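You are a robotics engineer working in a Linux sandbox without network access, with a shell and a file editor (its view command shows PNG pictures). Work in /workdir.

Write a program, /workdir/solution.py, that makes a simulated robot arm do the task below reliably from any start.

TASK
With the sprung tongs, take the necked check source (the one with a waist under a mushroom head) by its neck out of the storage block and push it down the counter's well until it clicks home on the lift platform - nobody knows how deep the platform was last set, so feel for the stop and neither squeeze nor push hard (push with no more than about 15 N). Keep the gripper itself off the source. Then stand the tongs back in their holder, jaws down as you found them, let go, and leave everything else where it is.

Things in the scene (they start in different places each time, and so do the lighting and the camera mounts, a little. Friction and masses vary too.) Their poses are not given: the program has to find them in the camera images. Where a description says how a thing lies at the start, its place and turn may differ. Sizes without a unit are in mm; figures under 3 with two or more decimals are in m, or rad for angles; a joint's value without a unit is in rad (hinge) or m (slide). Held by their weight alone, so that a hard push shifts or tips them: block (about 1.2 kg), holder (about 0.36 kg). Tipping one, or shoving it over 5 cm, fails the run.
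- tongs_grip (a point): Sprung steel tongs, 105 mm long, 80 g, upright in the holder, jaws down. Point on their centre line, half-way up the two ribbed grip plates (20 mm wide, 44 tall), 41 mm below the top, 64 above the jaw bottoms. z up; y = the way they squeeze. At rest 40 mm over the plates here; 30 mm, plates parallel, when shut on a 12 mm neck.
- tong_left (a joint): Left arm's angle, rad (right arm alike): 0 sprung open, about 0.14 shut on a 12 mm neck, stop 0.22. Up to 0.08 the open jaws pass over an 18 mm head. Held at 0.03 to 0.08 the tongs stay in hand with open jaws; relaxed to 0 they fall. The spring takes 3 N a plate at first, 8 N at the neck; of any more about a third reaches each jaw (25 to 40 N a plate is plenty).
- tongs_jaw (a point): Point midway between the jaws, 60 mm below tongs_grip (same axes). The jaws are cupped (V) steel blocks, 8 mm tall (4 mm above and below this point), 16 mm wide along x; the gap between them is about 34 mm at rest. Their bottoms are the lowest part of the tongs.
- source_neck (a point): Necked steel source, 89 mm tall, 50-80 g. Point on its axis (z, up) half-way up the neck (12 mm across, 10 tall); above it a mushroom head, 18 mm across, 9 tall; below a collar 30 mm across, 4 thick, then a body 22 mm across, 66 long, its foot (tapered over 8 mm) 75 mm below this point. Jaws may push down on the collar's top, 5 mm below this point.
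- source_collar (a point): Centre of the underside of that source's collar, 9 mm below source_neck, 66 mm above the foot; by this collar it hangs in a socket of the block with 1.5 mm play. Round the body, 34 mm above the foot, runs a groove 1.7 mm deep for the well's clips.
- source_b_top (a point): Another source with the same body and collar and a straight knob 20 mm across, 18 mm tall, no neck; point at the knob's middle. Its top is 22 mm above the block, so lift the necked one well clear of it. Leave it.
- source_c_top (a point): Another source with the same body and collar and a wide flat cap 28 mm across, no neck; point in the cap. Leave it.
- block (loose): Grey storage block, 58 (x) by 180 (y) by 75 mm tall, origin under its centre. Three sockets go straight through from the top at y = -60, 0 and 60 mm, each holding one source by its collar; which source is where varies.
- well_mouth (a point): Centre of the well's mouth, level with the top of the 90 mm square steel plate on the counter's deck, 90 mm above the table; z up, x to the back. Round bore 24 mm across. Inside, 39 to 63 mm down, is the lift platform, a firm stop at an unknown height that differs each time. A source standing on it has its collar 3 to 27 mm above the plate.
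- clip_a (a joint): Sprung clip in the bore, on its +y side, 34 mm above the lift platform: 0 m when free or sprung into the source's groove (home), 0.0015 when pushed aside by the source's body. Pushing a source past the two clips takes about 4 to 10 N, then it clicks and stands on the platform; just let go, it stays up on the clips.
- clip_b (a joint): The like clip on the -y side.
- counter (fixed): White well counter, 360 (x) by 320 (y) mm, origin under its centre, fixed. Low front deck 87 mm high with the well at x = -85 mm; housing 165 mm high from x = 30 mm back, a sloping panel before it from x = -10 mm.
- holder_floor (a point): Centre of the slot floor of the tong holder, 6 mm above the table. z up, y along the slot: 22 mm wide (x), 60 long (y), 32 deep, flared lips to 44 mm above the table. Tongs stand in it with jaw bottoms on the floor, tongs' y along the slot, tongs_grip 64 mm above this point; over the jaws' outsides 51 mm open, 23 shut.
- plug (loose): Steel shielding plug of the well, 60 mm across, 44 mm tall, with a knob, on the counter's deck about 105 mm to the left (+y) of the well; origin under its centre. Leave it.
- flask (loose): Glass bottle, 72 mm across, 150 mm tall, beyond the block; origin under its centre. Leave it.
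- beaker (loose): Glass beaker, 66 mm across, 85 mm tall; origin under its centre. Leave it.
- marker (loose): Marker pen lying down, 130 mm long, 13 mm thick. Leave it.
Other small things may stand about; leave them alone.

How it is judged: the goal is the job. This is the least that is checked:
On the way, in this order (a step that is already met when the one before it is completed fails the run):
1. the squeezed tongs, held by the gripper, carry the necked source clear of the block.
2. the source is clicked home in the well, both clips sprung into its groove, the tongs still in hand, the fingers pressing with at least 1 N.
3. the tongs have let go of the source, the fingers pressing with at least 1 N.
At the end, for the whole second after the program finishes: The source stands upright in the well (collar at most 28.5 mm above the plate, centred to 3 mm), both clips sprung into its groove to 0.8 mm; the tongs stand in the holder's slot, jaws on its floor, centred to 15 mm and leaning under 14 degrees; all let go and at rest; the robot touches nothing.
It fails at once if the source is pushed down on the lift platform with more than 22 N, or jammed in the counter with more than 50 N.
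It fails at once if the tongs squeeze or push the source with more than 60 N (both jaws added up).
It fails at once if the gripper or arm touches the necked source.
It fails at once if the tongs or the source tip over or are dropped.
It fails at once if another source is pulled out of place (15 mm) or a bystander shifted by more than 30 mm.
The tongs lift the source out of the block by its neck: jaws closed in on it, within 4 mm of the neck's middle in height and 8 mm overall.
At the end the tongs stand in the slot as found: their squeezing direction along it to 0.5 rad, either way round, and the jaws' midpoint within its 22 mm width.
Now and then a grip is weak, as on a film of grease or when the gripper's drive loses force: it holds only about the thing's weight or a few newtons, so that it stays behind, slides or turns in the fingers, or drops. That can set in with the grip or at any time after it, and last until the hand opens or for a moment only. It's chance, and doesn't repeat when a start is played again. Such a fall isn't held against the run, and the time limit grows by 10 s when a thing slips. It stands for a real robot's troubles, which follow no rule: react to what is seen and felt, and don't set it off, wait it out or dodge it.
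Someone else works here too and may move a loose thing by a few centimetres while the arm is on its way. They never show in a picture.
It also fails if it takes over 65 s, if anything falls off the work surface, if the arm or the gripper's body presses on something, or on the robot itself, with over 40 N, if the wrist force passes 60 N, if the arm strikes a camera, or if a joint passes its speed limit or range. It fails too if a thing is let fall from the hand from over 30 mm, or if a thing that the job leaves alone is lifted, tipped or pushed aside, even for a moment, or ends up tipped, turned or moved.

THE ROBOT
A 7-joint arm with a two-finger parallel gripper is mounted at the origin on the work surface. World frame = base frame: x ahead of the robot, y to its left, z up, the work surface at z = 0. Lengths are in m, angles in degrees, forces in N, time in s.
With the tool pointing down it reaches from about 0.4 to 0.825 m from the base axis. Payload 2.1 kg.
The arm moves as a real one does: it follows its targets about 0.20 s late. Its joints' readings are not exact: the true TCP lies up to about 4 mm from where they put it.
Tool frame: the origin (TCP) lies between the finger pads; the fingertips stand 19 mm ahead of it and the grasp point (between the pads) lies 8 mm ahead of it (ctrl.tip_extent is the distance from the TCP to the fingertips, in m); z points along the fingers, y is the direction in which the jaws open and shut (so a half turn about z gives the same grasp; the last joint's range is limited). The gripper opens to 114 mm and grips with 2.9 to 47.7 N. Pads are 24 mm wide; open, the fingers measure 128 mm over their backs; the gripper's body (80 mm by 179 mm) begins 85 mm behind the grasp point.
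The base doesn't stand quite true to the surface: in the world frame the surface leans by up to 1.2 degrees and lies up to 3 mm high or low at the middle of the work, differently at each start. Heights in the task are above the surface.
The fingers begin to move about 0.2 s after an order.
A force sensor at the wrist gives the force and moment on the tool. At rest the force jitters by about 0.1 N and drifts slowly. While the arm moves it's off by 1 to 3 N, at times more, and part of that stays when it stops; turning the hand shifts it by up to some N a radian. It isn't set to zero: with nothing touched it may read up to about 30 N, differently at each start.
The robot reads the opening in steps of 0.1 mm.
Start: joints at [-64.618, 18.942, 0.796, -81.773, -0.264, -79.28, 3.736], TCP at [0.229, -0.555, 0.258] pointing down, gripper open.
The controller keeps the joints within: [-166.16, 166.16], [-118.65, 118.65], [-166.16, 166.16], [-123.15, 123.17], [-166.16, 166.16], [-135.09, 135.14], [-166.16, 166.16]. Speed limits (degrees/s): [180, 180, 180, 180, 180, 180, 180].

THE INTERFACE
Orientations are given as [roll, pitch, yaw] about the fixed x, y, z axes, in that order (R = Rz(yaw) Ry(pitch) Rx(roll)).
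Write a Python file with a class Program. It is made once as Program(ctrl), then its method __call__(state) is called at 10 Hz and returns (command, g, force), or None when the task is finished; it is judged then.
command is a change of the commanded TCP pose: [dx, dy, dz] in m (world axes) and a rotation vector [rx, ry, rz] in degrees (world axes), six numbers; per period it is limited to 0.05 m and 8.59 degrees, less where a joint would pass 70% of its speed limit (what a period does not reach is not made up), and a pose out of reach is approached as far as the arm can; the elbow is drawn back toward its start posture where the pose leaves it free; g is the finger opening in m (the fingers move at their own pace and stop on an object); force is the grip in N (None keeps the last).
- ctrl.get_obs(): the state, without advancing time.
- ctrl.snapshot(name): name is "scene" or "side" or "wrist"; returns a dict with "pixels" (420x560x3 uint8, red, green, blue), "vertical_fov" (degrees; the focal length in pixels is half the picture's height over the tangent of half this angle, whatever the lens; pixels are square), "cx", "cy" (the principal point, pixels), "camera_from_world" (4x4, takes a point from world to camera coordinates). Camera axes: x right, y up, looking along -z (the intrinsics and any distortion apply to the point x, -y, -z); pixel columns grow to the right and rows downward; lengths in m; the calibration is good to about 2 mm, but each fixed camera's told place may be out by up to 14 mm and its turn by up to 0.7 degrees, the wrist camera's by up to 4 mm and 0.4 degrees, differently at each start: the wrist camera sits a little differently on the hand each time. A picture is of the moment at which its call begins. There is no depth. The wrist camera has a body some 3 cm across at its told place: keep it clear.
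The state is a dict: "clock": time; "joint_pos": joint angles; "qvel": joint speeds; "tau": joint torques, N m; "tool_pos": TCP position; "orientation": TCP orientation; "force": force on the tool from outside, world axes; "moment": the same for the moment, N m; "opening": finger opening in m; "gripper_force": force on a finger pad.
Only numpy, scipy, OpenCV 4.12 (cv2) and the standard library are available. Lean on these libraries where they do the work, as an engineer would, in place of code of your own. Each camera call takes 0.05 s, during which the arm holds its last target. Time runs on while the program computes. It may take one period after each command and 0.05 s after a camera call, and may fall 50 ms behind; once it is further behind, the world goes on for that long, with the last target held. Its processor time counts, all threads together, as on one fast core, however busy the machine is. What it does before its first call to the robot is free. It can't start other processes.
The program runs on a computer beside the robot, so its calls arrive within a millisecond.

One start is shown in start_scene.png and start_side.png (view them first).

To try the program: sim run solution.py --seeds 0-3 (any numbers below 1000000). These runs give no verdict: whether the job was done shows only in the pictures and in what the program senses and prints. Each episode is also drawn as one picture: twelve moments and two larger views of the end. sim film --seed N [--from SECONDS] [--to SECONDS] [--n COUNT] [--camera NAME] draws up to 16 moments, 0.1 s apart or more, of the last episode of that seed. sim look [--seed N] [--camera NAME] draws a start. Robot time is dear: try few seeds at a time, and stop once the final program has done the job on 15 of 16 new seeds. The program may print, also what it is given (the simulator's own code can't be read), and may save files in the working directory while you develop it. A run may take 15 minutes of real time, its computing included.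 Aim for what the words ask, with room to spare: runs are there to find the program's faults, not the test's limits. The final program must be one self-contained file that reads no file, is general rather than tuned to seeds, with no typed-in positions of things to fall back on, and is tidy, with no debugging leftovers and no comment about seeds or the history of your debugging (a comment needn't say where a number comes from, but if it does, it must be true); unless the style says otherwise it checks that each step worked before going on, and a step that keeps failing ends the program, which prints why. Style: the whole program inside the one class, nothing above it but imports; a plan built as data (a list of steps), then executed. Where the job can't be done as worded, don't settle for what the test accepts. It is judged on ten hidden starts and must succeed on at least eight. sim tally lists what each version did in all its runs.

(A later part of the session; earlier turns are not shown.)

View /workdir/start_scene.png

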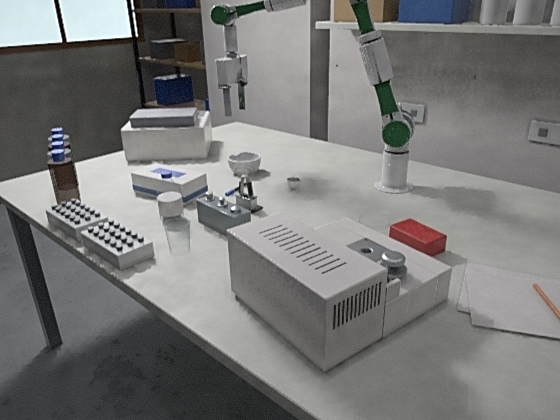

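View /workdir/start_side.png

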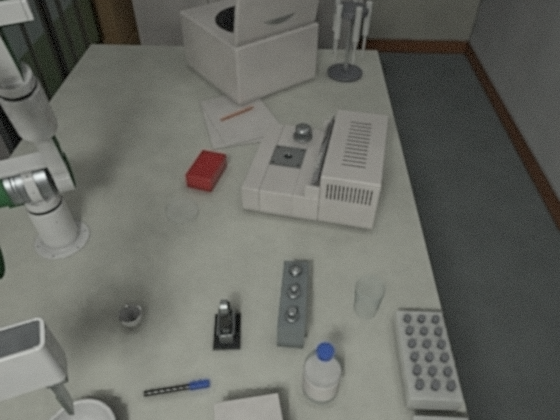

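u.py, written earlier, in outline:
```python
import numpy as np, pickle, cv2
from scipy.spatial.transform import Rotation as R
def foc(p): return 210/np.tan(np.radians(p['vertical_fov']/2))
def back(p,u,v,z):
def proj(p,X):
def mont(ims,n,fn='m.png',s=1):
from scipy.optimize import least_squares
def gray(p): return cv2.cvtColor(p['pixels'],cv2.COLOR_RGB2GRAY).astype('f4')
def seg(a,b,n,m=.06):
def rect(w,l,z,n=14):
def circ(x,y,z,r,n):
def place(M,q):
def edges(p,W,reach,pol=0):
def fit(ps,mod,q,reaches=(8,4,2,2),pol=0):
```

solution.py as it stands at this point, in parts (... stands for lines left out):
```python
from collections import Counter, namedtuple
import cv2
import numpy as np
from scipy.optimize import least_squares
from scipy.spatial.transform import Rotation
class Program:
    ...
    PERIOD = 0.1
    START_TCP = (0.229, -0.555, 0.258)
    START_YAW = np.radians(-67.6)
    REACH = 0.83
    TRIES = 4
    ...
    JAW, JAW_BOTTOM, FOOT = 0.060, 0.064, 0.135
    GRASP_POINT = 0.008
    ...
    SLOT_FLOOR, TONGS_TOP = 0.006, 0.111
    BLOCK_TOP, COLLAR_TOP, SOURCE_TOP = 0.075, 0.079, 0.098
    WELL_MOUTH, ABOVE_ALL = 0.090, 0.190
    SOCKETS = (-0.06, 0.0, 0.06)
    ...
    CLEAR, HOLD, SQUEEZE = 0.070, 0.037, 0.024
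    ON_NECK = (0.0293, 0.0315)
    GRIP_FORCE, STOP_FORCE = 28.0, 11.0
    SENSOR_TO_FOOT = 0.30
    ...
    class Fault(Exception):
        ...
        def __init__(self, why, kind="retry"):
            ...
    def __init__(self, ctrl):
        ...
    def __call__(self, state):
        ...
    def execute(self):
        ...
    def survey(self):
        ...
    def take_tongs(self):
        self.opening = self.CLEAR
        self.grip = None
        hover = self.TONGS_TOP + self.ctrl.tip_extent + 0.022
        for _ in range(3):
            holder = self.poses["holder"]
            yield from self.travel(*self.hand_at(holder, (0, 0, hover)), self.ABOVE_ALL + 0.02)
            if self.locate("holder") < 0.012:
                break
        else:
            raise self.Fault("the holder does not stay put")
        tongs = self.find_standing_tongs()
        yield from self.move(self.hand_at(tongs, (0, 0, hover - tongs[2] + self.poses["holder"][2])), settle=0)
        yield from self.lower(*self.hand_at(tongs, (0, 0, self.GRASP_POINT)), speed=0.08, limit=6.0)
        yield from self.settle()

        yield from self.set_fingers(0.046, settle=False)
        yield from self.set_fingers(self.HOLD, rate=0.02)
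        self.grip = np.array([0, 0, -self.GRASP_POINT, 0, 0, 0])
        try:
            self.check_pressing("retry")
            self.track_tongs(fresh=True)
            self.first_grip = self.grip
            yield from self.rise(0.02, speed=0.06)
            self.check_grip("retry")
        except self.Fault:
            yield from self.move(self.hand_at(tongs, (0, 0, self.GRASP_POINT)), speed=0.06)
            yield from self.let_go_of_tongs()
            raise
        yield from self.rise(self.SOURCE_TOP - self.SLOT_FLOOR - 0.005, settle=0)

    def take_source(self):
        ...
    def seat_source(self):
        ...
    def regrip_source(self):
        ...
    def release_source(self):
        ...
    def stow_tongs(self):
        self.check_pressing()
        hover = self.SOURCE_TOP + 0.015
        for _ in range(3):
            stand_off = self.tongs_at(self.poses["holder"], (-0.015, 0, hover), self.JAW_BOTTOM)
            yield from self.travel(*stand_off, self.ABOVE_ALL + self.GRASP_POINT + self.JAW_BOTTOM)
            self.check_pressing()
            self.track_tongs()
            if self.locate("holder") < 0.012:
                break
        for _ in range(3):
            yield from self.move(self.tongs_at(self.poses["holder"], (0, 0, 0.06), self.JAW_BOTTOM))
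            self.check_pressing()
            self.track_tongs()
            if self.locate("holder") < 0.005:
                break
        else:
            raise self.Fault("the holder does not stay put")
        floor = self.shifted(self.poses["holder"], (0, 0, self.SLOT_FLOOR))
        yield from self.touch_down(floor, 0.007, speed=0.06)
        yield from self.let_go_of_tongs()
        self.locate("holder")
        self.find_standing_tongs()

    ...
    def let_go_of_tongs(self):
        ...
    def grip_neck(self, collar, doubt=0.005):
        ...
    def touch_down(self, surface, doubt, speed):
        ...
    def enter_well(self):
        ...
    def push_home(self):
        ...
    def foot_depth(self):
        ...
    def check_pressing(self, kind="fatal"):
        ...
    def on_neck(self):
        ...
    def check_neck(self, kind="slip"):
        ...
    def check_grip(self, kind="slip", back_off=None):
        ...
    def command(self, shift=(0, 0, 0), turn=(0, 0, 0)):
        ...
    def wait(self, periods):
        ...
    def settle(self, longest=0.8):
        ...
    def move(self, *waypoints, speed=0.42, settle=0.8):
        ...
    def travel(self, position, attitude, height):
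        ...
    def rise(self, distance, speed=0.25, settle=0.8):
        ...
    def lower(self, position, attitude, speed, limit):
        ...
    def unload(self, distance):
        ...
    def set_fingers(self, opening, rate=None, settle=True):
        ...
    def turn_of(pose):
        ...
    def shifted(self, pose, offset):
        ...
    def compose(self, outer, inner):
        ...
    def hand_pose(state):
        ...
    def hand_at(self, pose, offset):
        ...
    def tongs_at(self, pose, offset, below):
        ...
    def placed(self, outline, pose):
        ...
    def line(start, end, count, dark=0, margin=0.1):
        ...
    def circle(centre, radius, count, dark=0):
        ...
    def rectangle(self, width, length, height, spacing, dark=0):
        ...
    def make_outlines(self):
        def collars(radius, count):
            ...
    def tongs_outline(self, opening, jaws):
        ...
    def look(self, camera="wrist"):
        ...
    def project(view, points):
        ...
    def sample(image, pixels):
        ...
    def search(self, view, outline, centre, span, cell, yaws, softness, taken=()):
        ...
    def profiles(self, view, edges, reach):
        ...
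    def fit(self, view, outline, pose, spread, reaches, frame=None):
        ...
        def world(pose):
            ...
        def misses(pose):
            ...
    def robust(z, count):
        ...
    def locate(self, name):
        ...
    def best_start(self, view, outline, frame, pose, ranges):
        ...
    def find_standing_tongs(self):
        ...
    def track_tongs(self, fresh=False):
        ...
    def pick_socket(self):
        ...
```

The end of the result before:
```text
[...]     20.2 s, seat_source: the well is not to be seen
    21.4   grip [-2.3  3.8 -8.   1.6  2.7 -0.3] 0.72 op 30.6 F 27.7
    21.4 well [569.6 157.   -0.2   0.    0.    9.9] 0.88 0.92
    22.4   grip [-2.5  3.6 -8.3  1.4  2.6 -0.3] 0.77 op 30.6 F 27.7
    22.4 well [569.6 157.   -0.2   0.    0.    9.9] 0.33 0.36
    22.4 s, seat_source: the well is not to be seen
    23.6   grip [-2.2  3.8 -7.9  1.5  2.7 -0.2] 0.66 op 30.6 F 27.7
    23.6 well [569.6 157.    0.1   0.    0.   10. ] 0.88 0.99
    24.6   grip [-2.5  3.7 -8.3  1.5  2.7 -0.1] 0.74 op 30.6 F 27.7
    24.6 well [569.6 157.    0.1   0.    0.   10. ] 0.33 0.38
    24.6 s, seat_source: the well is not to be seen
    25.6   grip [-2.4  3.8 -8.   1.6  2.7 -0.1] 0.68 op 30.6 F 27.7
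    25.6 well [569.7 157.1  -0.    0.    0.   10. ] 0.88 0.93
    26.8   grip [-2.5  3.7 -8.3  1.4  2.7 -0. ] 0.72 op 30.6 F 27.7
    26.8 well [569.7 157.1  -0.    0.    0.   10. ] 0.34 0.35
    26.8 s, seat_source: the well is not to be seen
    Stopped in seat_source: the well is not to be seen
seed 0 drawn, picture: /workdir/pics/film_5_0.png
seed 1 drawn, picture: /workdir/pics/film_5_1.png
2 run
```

```bash
cd /workdir; cat > v.py <<'E'
import pickle,glob,sys,numpy as np,cv2
from solution import Program
from u import mont
np.set_printoptions(precision=2,suppress=True,linewidth=170)
def pp(p): return np.r_[p[:3]*1000,np.degrees(p[3:])]
def load(fn):
    V=[];L=[]
    with open(fn,'rb') as f:
        while True:
            try: r=pickle.load(f)
            except Exception: break
            if r[0]=='log': L.append(r[1:])
            else: V.append(dict(who=r[1],view=Program.View(r[2][0].astype('f4'),*r[2][1:]),st=r[3],poses=r[4],grip=r[5],loaded=r[6]))
    return V,L
runs=sorted(glob.glob('d/run_*.pkl'))
P=Program(None)
def show(v,W=None,c=None,h=None,s=1,g=.7,mask=True):
    im=np.dstack([(255*(v.grey/255)**g).astype('uint8')]*3)
    if mask: im[v.free==0,2]=np.minimum(im[v.free==0,2].astype(int)+25,255)
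    o=np.zeros(2)
    if c is not None:
        c=np.round(c).astype(int); o=c-h; im=cv2.getRectSubPix(im,(2*h+1,2*h+1),(float(c[0]),float(c[1])))
    im=cv2.resize(im,None,fx=s,fy=s,interpolation=cv2.INTER_CUBIC)
    if W is not None:
        for x in P.project(v,W[:,:3]): cv2.circle(im,tuple(np.round((x-o+.5)*s-.5).astype(int).tolist()),1,(255,0,0),-1)
    return im
E
python3 -c "
from v import *
ims=[]
for f in runs:
  V,L=load(f); lo=[x for x in V if x['who']=='locate']
  for x in lo:
    n=min(x['poses'],key=lambda k:np.linalg.norm(x['poses'][k][:2]-x['st']['tool_pos'][:2]))
    if x['st']['clock']<10.5 or (f==runs[1] and x['st']['clock']<21): ims.append(show(x['view'],P.placed(P.outlines[n],x['poses'][n])))
mont(ims,3)"
```

View /workdir/m.png

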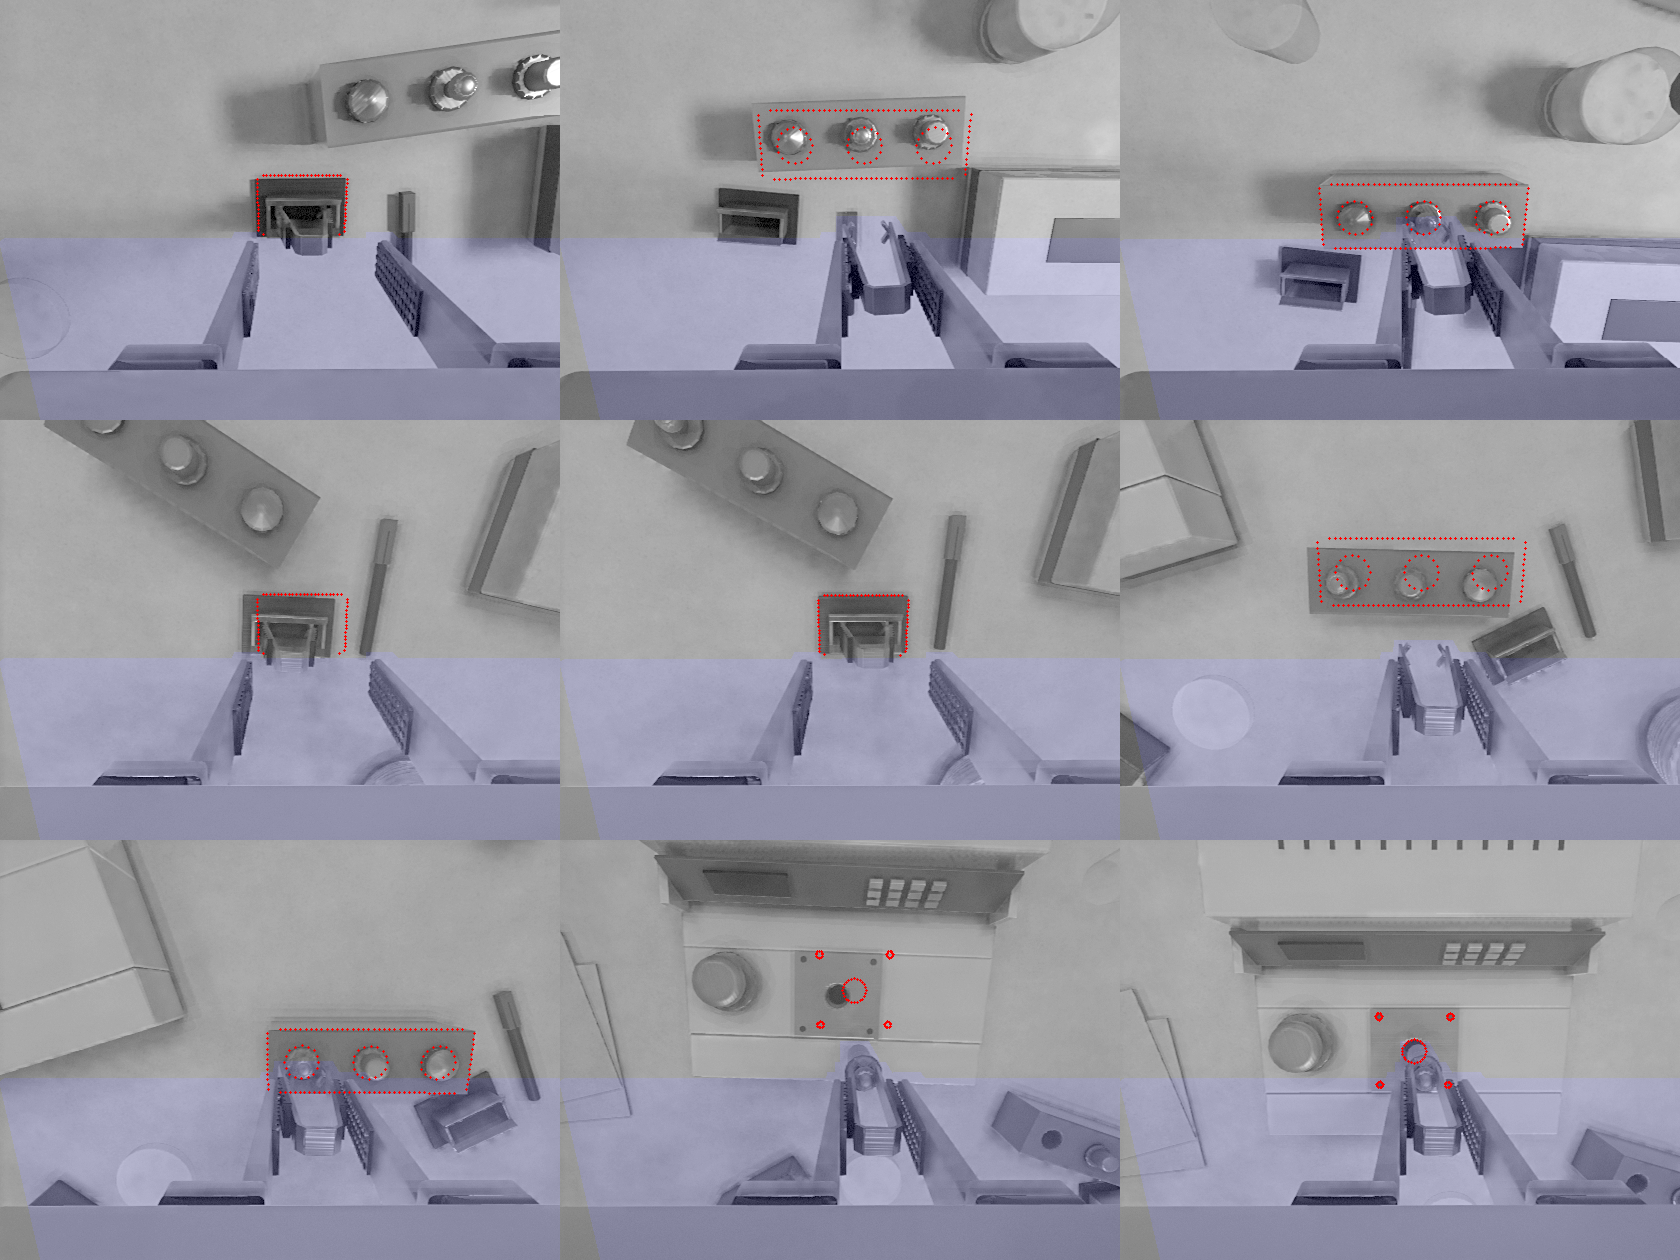

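```bash
cd /workdir; sed -i '/0.044, 0.1, 0.001/d' solution.py; python3 -c "
from v import *
V,L=load(runs[1])
m0=None
for st,t,o,n in L:
  if 11.9<st['clock']<17: 
    if m0 is None: f0,m0=st['force'],st['moment']
    print('%.1f'%st['clock'],st['tool_pos']*1000,t*1000,st['force']-f0,st['moment']-m0,round(st['opening']*1000,1),round(st['gripper_force'],1),n)
ims=[]
for x in V:
  if x['who'] in('track_tongs',) and x['st']['clock']<21:
    P.grip=x['grip'];P.loaded=x['loaded'];P.state=x['st'];P.look=lambda:x['view'];P.track_tongs(len(ims)==0)
    ims.append(show(x['view'],P.placed(P.placed(P.tongs_outline(x['st']['opening'],not P.loaded),P.grip),x['view'].hand),(315,260),62,4,mask=False))
mont(ims,4)"
```

View /workdir/m.png

```text
11.9 [ 460.14 -133.04  184.07] [ 459.67 -134.32  184.63] [0. 0. 0.] [0. 0. 0.] 37.0 4.6 take_source/grip_neck/touch_down/touch_down/move
12.2 [ 460.32 -133.77  184.16] [ 459.67 -134.32  184.63] [-0.08  0.17 -0.22] [-0.    0.01  0.01] 37.0 4.6 take_source/grip_neck/touch_down/touch_down/move/settle
12.2 [ 460.8  -134.05  184.19] [ 459.67 -134.32  184.63] [-0.    0.35 -0.02] [-0.01 -0.    0.01] 37.0 4.6 take_source/grip_neck/touch_down/touch_down/move/settle
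12.3 [ 461.08 -134.25  184.21] [ 459.67 -134.32  184.63] [ 0.1   0.05 -0.05] [-0.    0.01  0.01] 37.0 4.6 take_source/grip_neck/touch_down/touch_down/move/settle
12.4 [ 461.11 -134.26  184.24] [ 459.67 -134.32  183.47] [-0.02  0.11  0.11] [0.   0.   0.01] 37.0 4.6 take_source/grip_neck/touch_down/touch_down/lower
12.6 [ 461.04 -134.22  184.27] [ 459.67 -134.32  180.42] [-0.07  0.23  0.12] [0.01 0.01 0.  ] 37.0 4.6 take_source/grip_neck/touch_down/touch_down/lower
12.7 [ 460.75 -134.12  183.79] [ 459.67 -134.32  176.1 ] [-0.06  0.37  0.34] [-0.    0.02  0.01] 37.0 4.6 take_source/grip_neck/touch_down/touch_down/lower
12.8 [ 460.45 -134.04  182.64] [ 459.67 -134.32  171.15] [-0.34 -0.    0.29] [-0.    0.02  0.01] 37.0 4.6 take_source/grip_neck/touch_down/touch_down/lower
12.8 [ 460.33 -134.02  180.24] [ 459.67 -134.32  166.21] [0.2  0.38 0.2 ] [0.   0.01 0.01] 37.0 4.6 take_source/grip_neck/touch_down/touch_down/lower
12.9 [ 460.1  -133.94  175.83] [ 459.67 -134.32  161.89] [0.18 0.43 0.56] [0.   0.01 0.01] 37.0 4.6 take_source/grip_neck/touch_down/touch_down/lower
13.1 [ 459.94 -133.9   170.78] [ 459.67 -134.32  158.83] [-0.27  0.42  0.21] [0.   0.   0.01] 37.0 4.6 take_source/grip_neck/touch_down/touch_down/lower
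13.2 [ 459.83 -133.88  165.93] [ 459.67 -134.32  157.68] [-0.15  0.54  0.21] [-0.01  0.01  0.02] 37.0 4.6 take_source/grip_neck/touch_down/touch_down/lower
13.2 [ 459.76 -133.86  161.94] [ 459.67 -134.32  157.68] [0.43 0.66 0.01] [0.01 0.01 0.01] 37.0 4.6 take_source/grip_neck/touch_down/touch_down/lower
13.3 [ 459.74 -133.87  159.34] [ 459.67 -134.32  157.68] [ 0.28  0.25 -0.18] [-0.01  0.01  0.01] 37.0 4.6 take_source/grip_neck/touch_down/touch_down/lower
13.4 [ 459.77 -133.88  158.09] [ 459.67 -134.32  157.68] [ 0.01 -0.03  0.01] [-0.    0.    0.02] 37.0 4.6 take_source/grip_neck/touch_down/touch_down/wait
13.6 [ 459.81 -133.89  157.6 ] [ 459.67 -134.32  157.68] [0.1  0.32 0.05] [0.   0.   0.01] 37.0 4.6 take_source/grip_neck/touch_down/touch_down/wait
13.7 [ 459.78 -133.88  157.37] [ 459.67 -134.32  157.08] [0.2  0.31 0.02] [0.   0.01 0.01] 37.0 4.6 take_source/grip_neck/touch_down/touch_down
13.8 [ 459.76 -133.9   157.24] [ 459.67 -134.32  156.48] [0.18 0.26 0.64] [-0.   -0.01  0.01] 37.0 4.6 take_source/grip_neck/touch_down/touch_down
13.8 [ 459.9  -133.91  157.08] [ 459.67 -134.32  155.88] [0.32 0.43 1.26] [-0.   -0.05  0.02] 37.0 4.5 take_source/grip_neck/touch_down/touch_down
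13.9 [ 460.41 -133.92  156.88] [ 459.67 -134.32  157.48] [0.11 0.59 2.69] [ 0.05 -0.06  0.01] 37.0 4.4 take_source/grip_neck/touch_down/touch_down
14.1 [ 461.18 -133.88  156.7 ] [ 459.67 -134.32  157.48] [0.42 0.73 4.2 ] [ 0.11 -0.06  0.01] 37.0 4.4 take_source/grip_neck/touch_down/touch_down/wait
14.2 [ 460.96 -133.91  156.71] [ 459.67 -134.32  157.48] [0.44 0.69 4.26] [ 0.09 -0.07  0.01] 37.0 4.4 take_source/grip_neck/set_fingers
14.3 [ 460.67 -133.96  156.71] [ 459.67 -134.32  157.48] [0.45 0.66 4.73] [ 0.07 -0.1   0.02] 37.0 4.3 take_source/grip_neck/set_fingers/wait
14.4 [ 460.15 -134.03  156.71] [ 459.67 -134.32  157.48] [0.54 0.58 5.51] [ 0.04 -0.15  0.01] 37.0 4.4 take_source/grip_neck/set_fingers/wait
14.5 [ 459.38 -134.56  156.54] [ 459.67 -134.32  157.48] [0.2  0.43 4.2 ] [-0.06 -0.09  0.02] 34.5 6.4 take_source/grip_neck/set_fingers/wait
14.6 [ 458.3  -134.68  156.4 ] [ 459.67 -134.32  157.48] [0.16 0.74 3.98] [ 0.06 -0.07  0.02] 31.8 10.5 take_source/grip_neck/set_fingers/wait
14.7 [ 459.26 -134.42  156.39] [ 459.67 -134.32  157.48] [0.71 0.16 2.93] [-0.09 -0.08  0.  ] 31.3 10.3 take_source/grip_neck/set_fingers/wait
14.8 [ 459.44 -134.23  156.44] [ 459.67 -134.32  157.48] [0.46 0.08 2.49] [-0.1  -0.11  0.02] 30.6 27.7 take_source/grip_neck/set_fingers/wait
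14.9 [ 459.34 -134.2   156.46] [ 459.67 -134.32  157.48] [0.41 0.13 2.17] [-0.08 -0.09  0.02] 30.6 27.7 take_source/grip_neck/set_fingers/wait
15.0 [ 459.3  -134.21  156.49] [ 459.67 -134.32  158.13] [ 0.5  -0.04  1.68] [-0.08 -0.1   0.02] 30.6 27.7 take_source/rise/move
15.1 [ 459.19 -134.11  156.52] [ 459.67 -134.32  159.82] [ 0.25 -0.19  1.23] [-0.06 -0.06  0.01] 30.6 27.7 take_source/rise/move
15.2 [ 458.85 -133.91  156.6 ] [ 459.67 -134.32  162.23] [ 0.18 -0.07 -0.26] [-0.03 -0.03  0.01] 30.6 27.7 take_source/rise/move
15.3 [ 458.5  -133.8   157.08] [ 459.67 -134.32  164.98] [-0.04  0.27 -1.03] [-0.03 -0.03  0.02] 30.6 27.7 take_source/rise/move
15.4 [ 458.64 -133.76  158.26] [ 459.67 -134.32  167.73] [ 0.38  0.06 -0.69] [-0.05 -0.03  0.  ] 30.6 27.7 take_source/rise/move
15.5 [ 458.74 -133.71  160.48] [ 459.67 -134.32  170.14] [ 0.33 -0.01 -0.94] [-0.05 -0.03  0.01] 30.6 27.7 take_source/rise/move
15.6 [ 458.75 -133.68  163.61] [ 459.67 -134.32  171.84] [-0.11 -0.13 -0.88] [-0.06 -0.03  0.01] 30.6 27.7 take_source/rise/move
15.7 [ 458.74 -133.65  166.64] [ 459.67 -134.32  172.48] [-0.04 -0.32 -1.06] [-0.06 -0.02  0.01] 30.6 27.7 take_source/rise/move
15.8 [ 458.81 -133.63  169.08] [ 459.67 -134.32  174.71] [ 0.11  0.14 -1.04] [-0.03  0.01  0.  ] 30.6 27.7 take_source/rise/move
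15.9 [ 459.2  -133.61  171.21] [ 459.67 -134.32  180.68] [-0.05  0.1  -0.71] [0.   0.01 0.01] 30.6 27.7 take_source/rise/move
16.1 [ 459.27 -133.64  172.84] [ 459.67 -134.32  189.33] [-0.2   0.1  -1.05] [-0.    0.02  0.01] 30.6 27.7 take_source/rise/move
16.1 [ 459.37 -133.64  176.52] [ 459.67 -134.32  199.59] [-0.09  0.25 -0.96] [-0.01  0.02  0.01] 30.6 27.7 take_source/rise/move
16.2 [ 459.57 -133.61  182.8 ] [ 459.67 -134.32  210.38] [-0.15  0.48 -1.3 ] [-0.    0.02  0.01] 30.6 27.7 take_source/rise/move
16.4 [ 459.76 -133.68  191.24] [ 459.67 -134.32  220.63] [-0.39 -0.01 -0.8 ] [0.   0.01 0.01] 30.6 27.7 take_source/rise/move
16.4 [ 459.92 -133.79  201.01] [ 459.67 -134.32  229.28] [ 0.08  0.48 -0.9 ] [-0.    0.01  0.01] 30.6 27.7 take_source/rise/move
16.6 [ 460.   -133.86  211.09] [ 459.67 -134.32  235.25] [-0.22  0.13 -1.03] [-0.01  0.02  0.  ] 30.6 27.7 take_source/rise/move
16.6 [ 460.03 -133.9   220.47] [ 459.67 -134.32  237.48] [-0.05  0.07 -0.46] [0.   0.01 0.  ] 30.6 27.7 take_source/rise/move
16.8 [ 460.03 -133.92  228.09] [ 459.67 -134.32  242.77] [-0.3   0.42 -0.18] [-0.    0.01  0.01] 30.6 27.7 seat_source/enter_well/travel/move
16.9 [ 459.86 -133.88  233.24] [ 459.67 -134.32  256.42] [ 0.19  0.27 -1.01] [0.   0.02 0.01] 30.6 27.7 seat_source/enter_well/travel/move
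16.9 [ 459.57 -133.79  238.22] [ 459.67 -134.32  275.08] [-0.15  0.08 -0.53] [0.01 0.02 0.01] 30.6 27.7 seat_source/enter_well/travel/move
```

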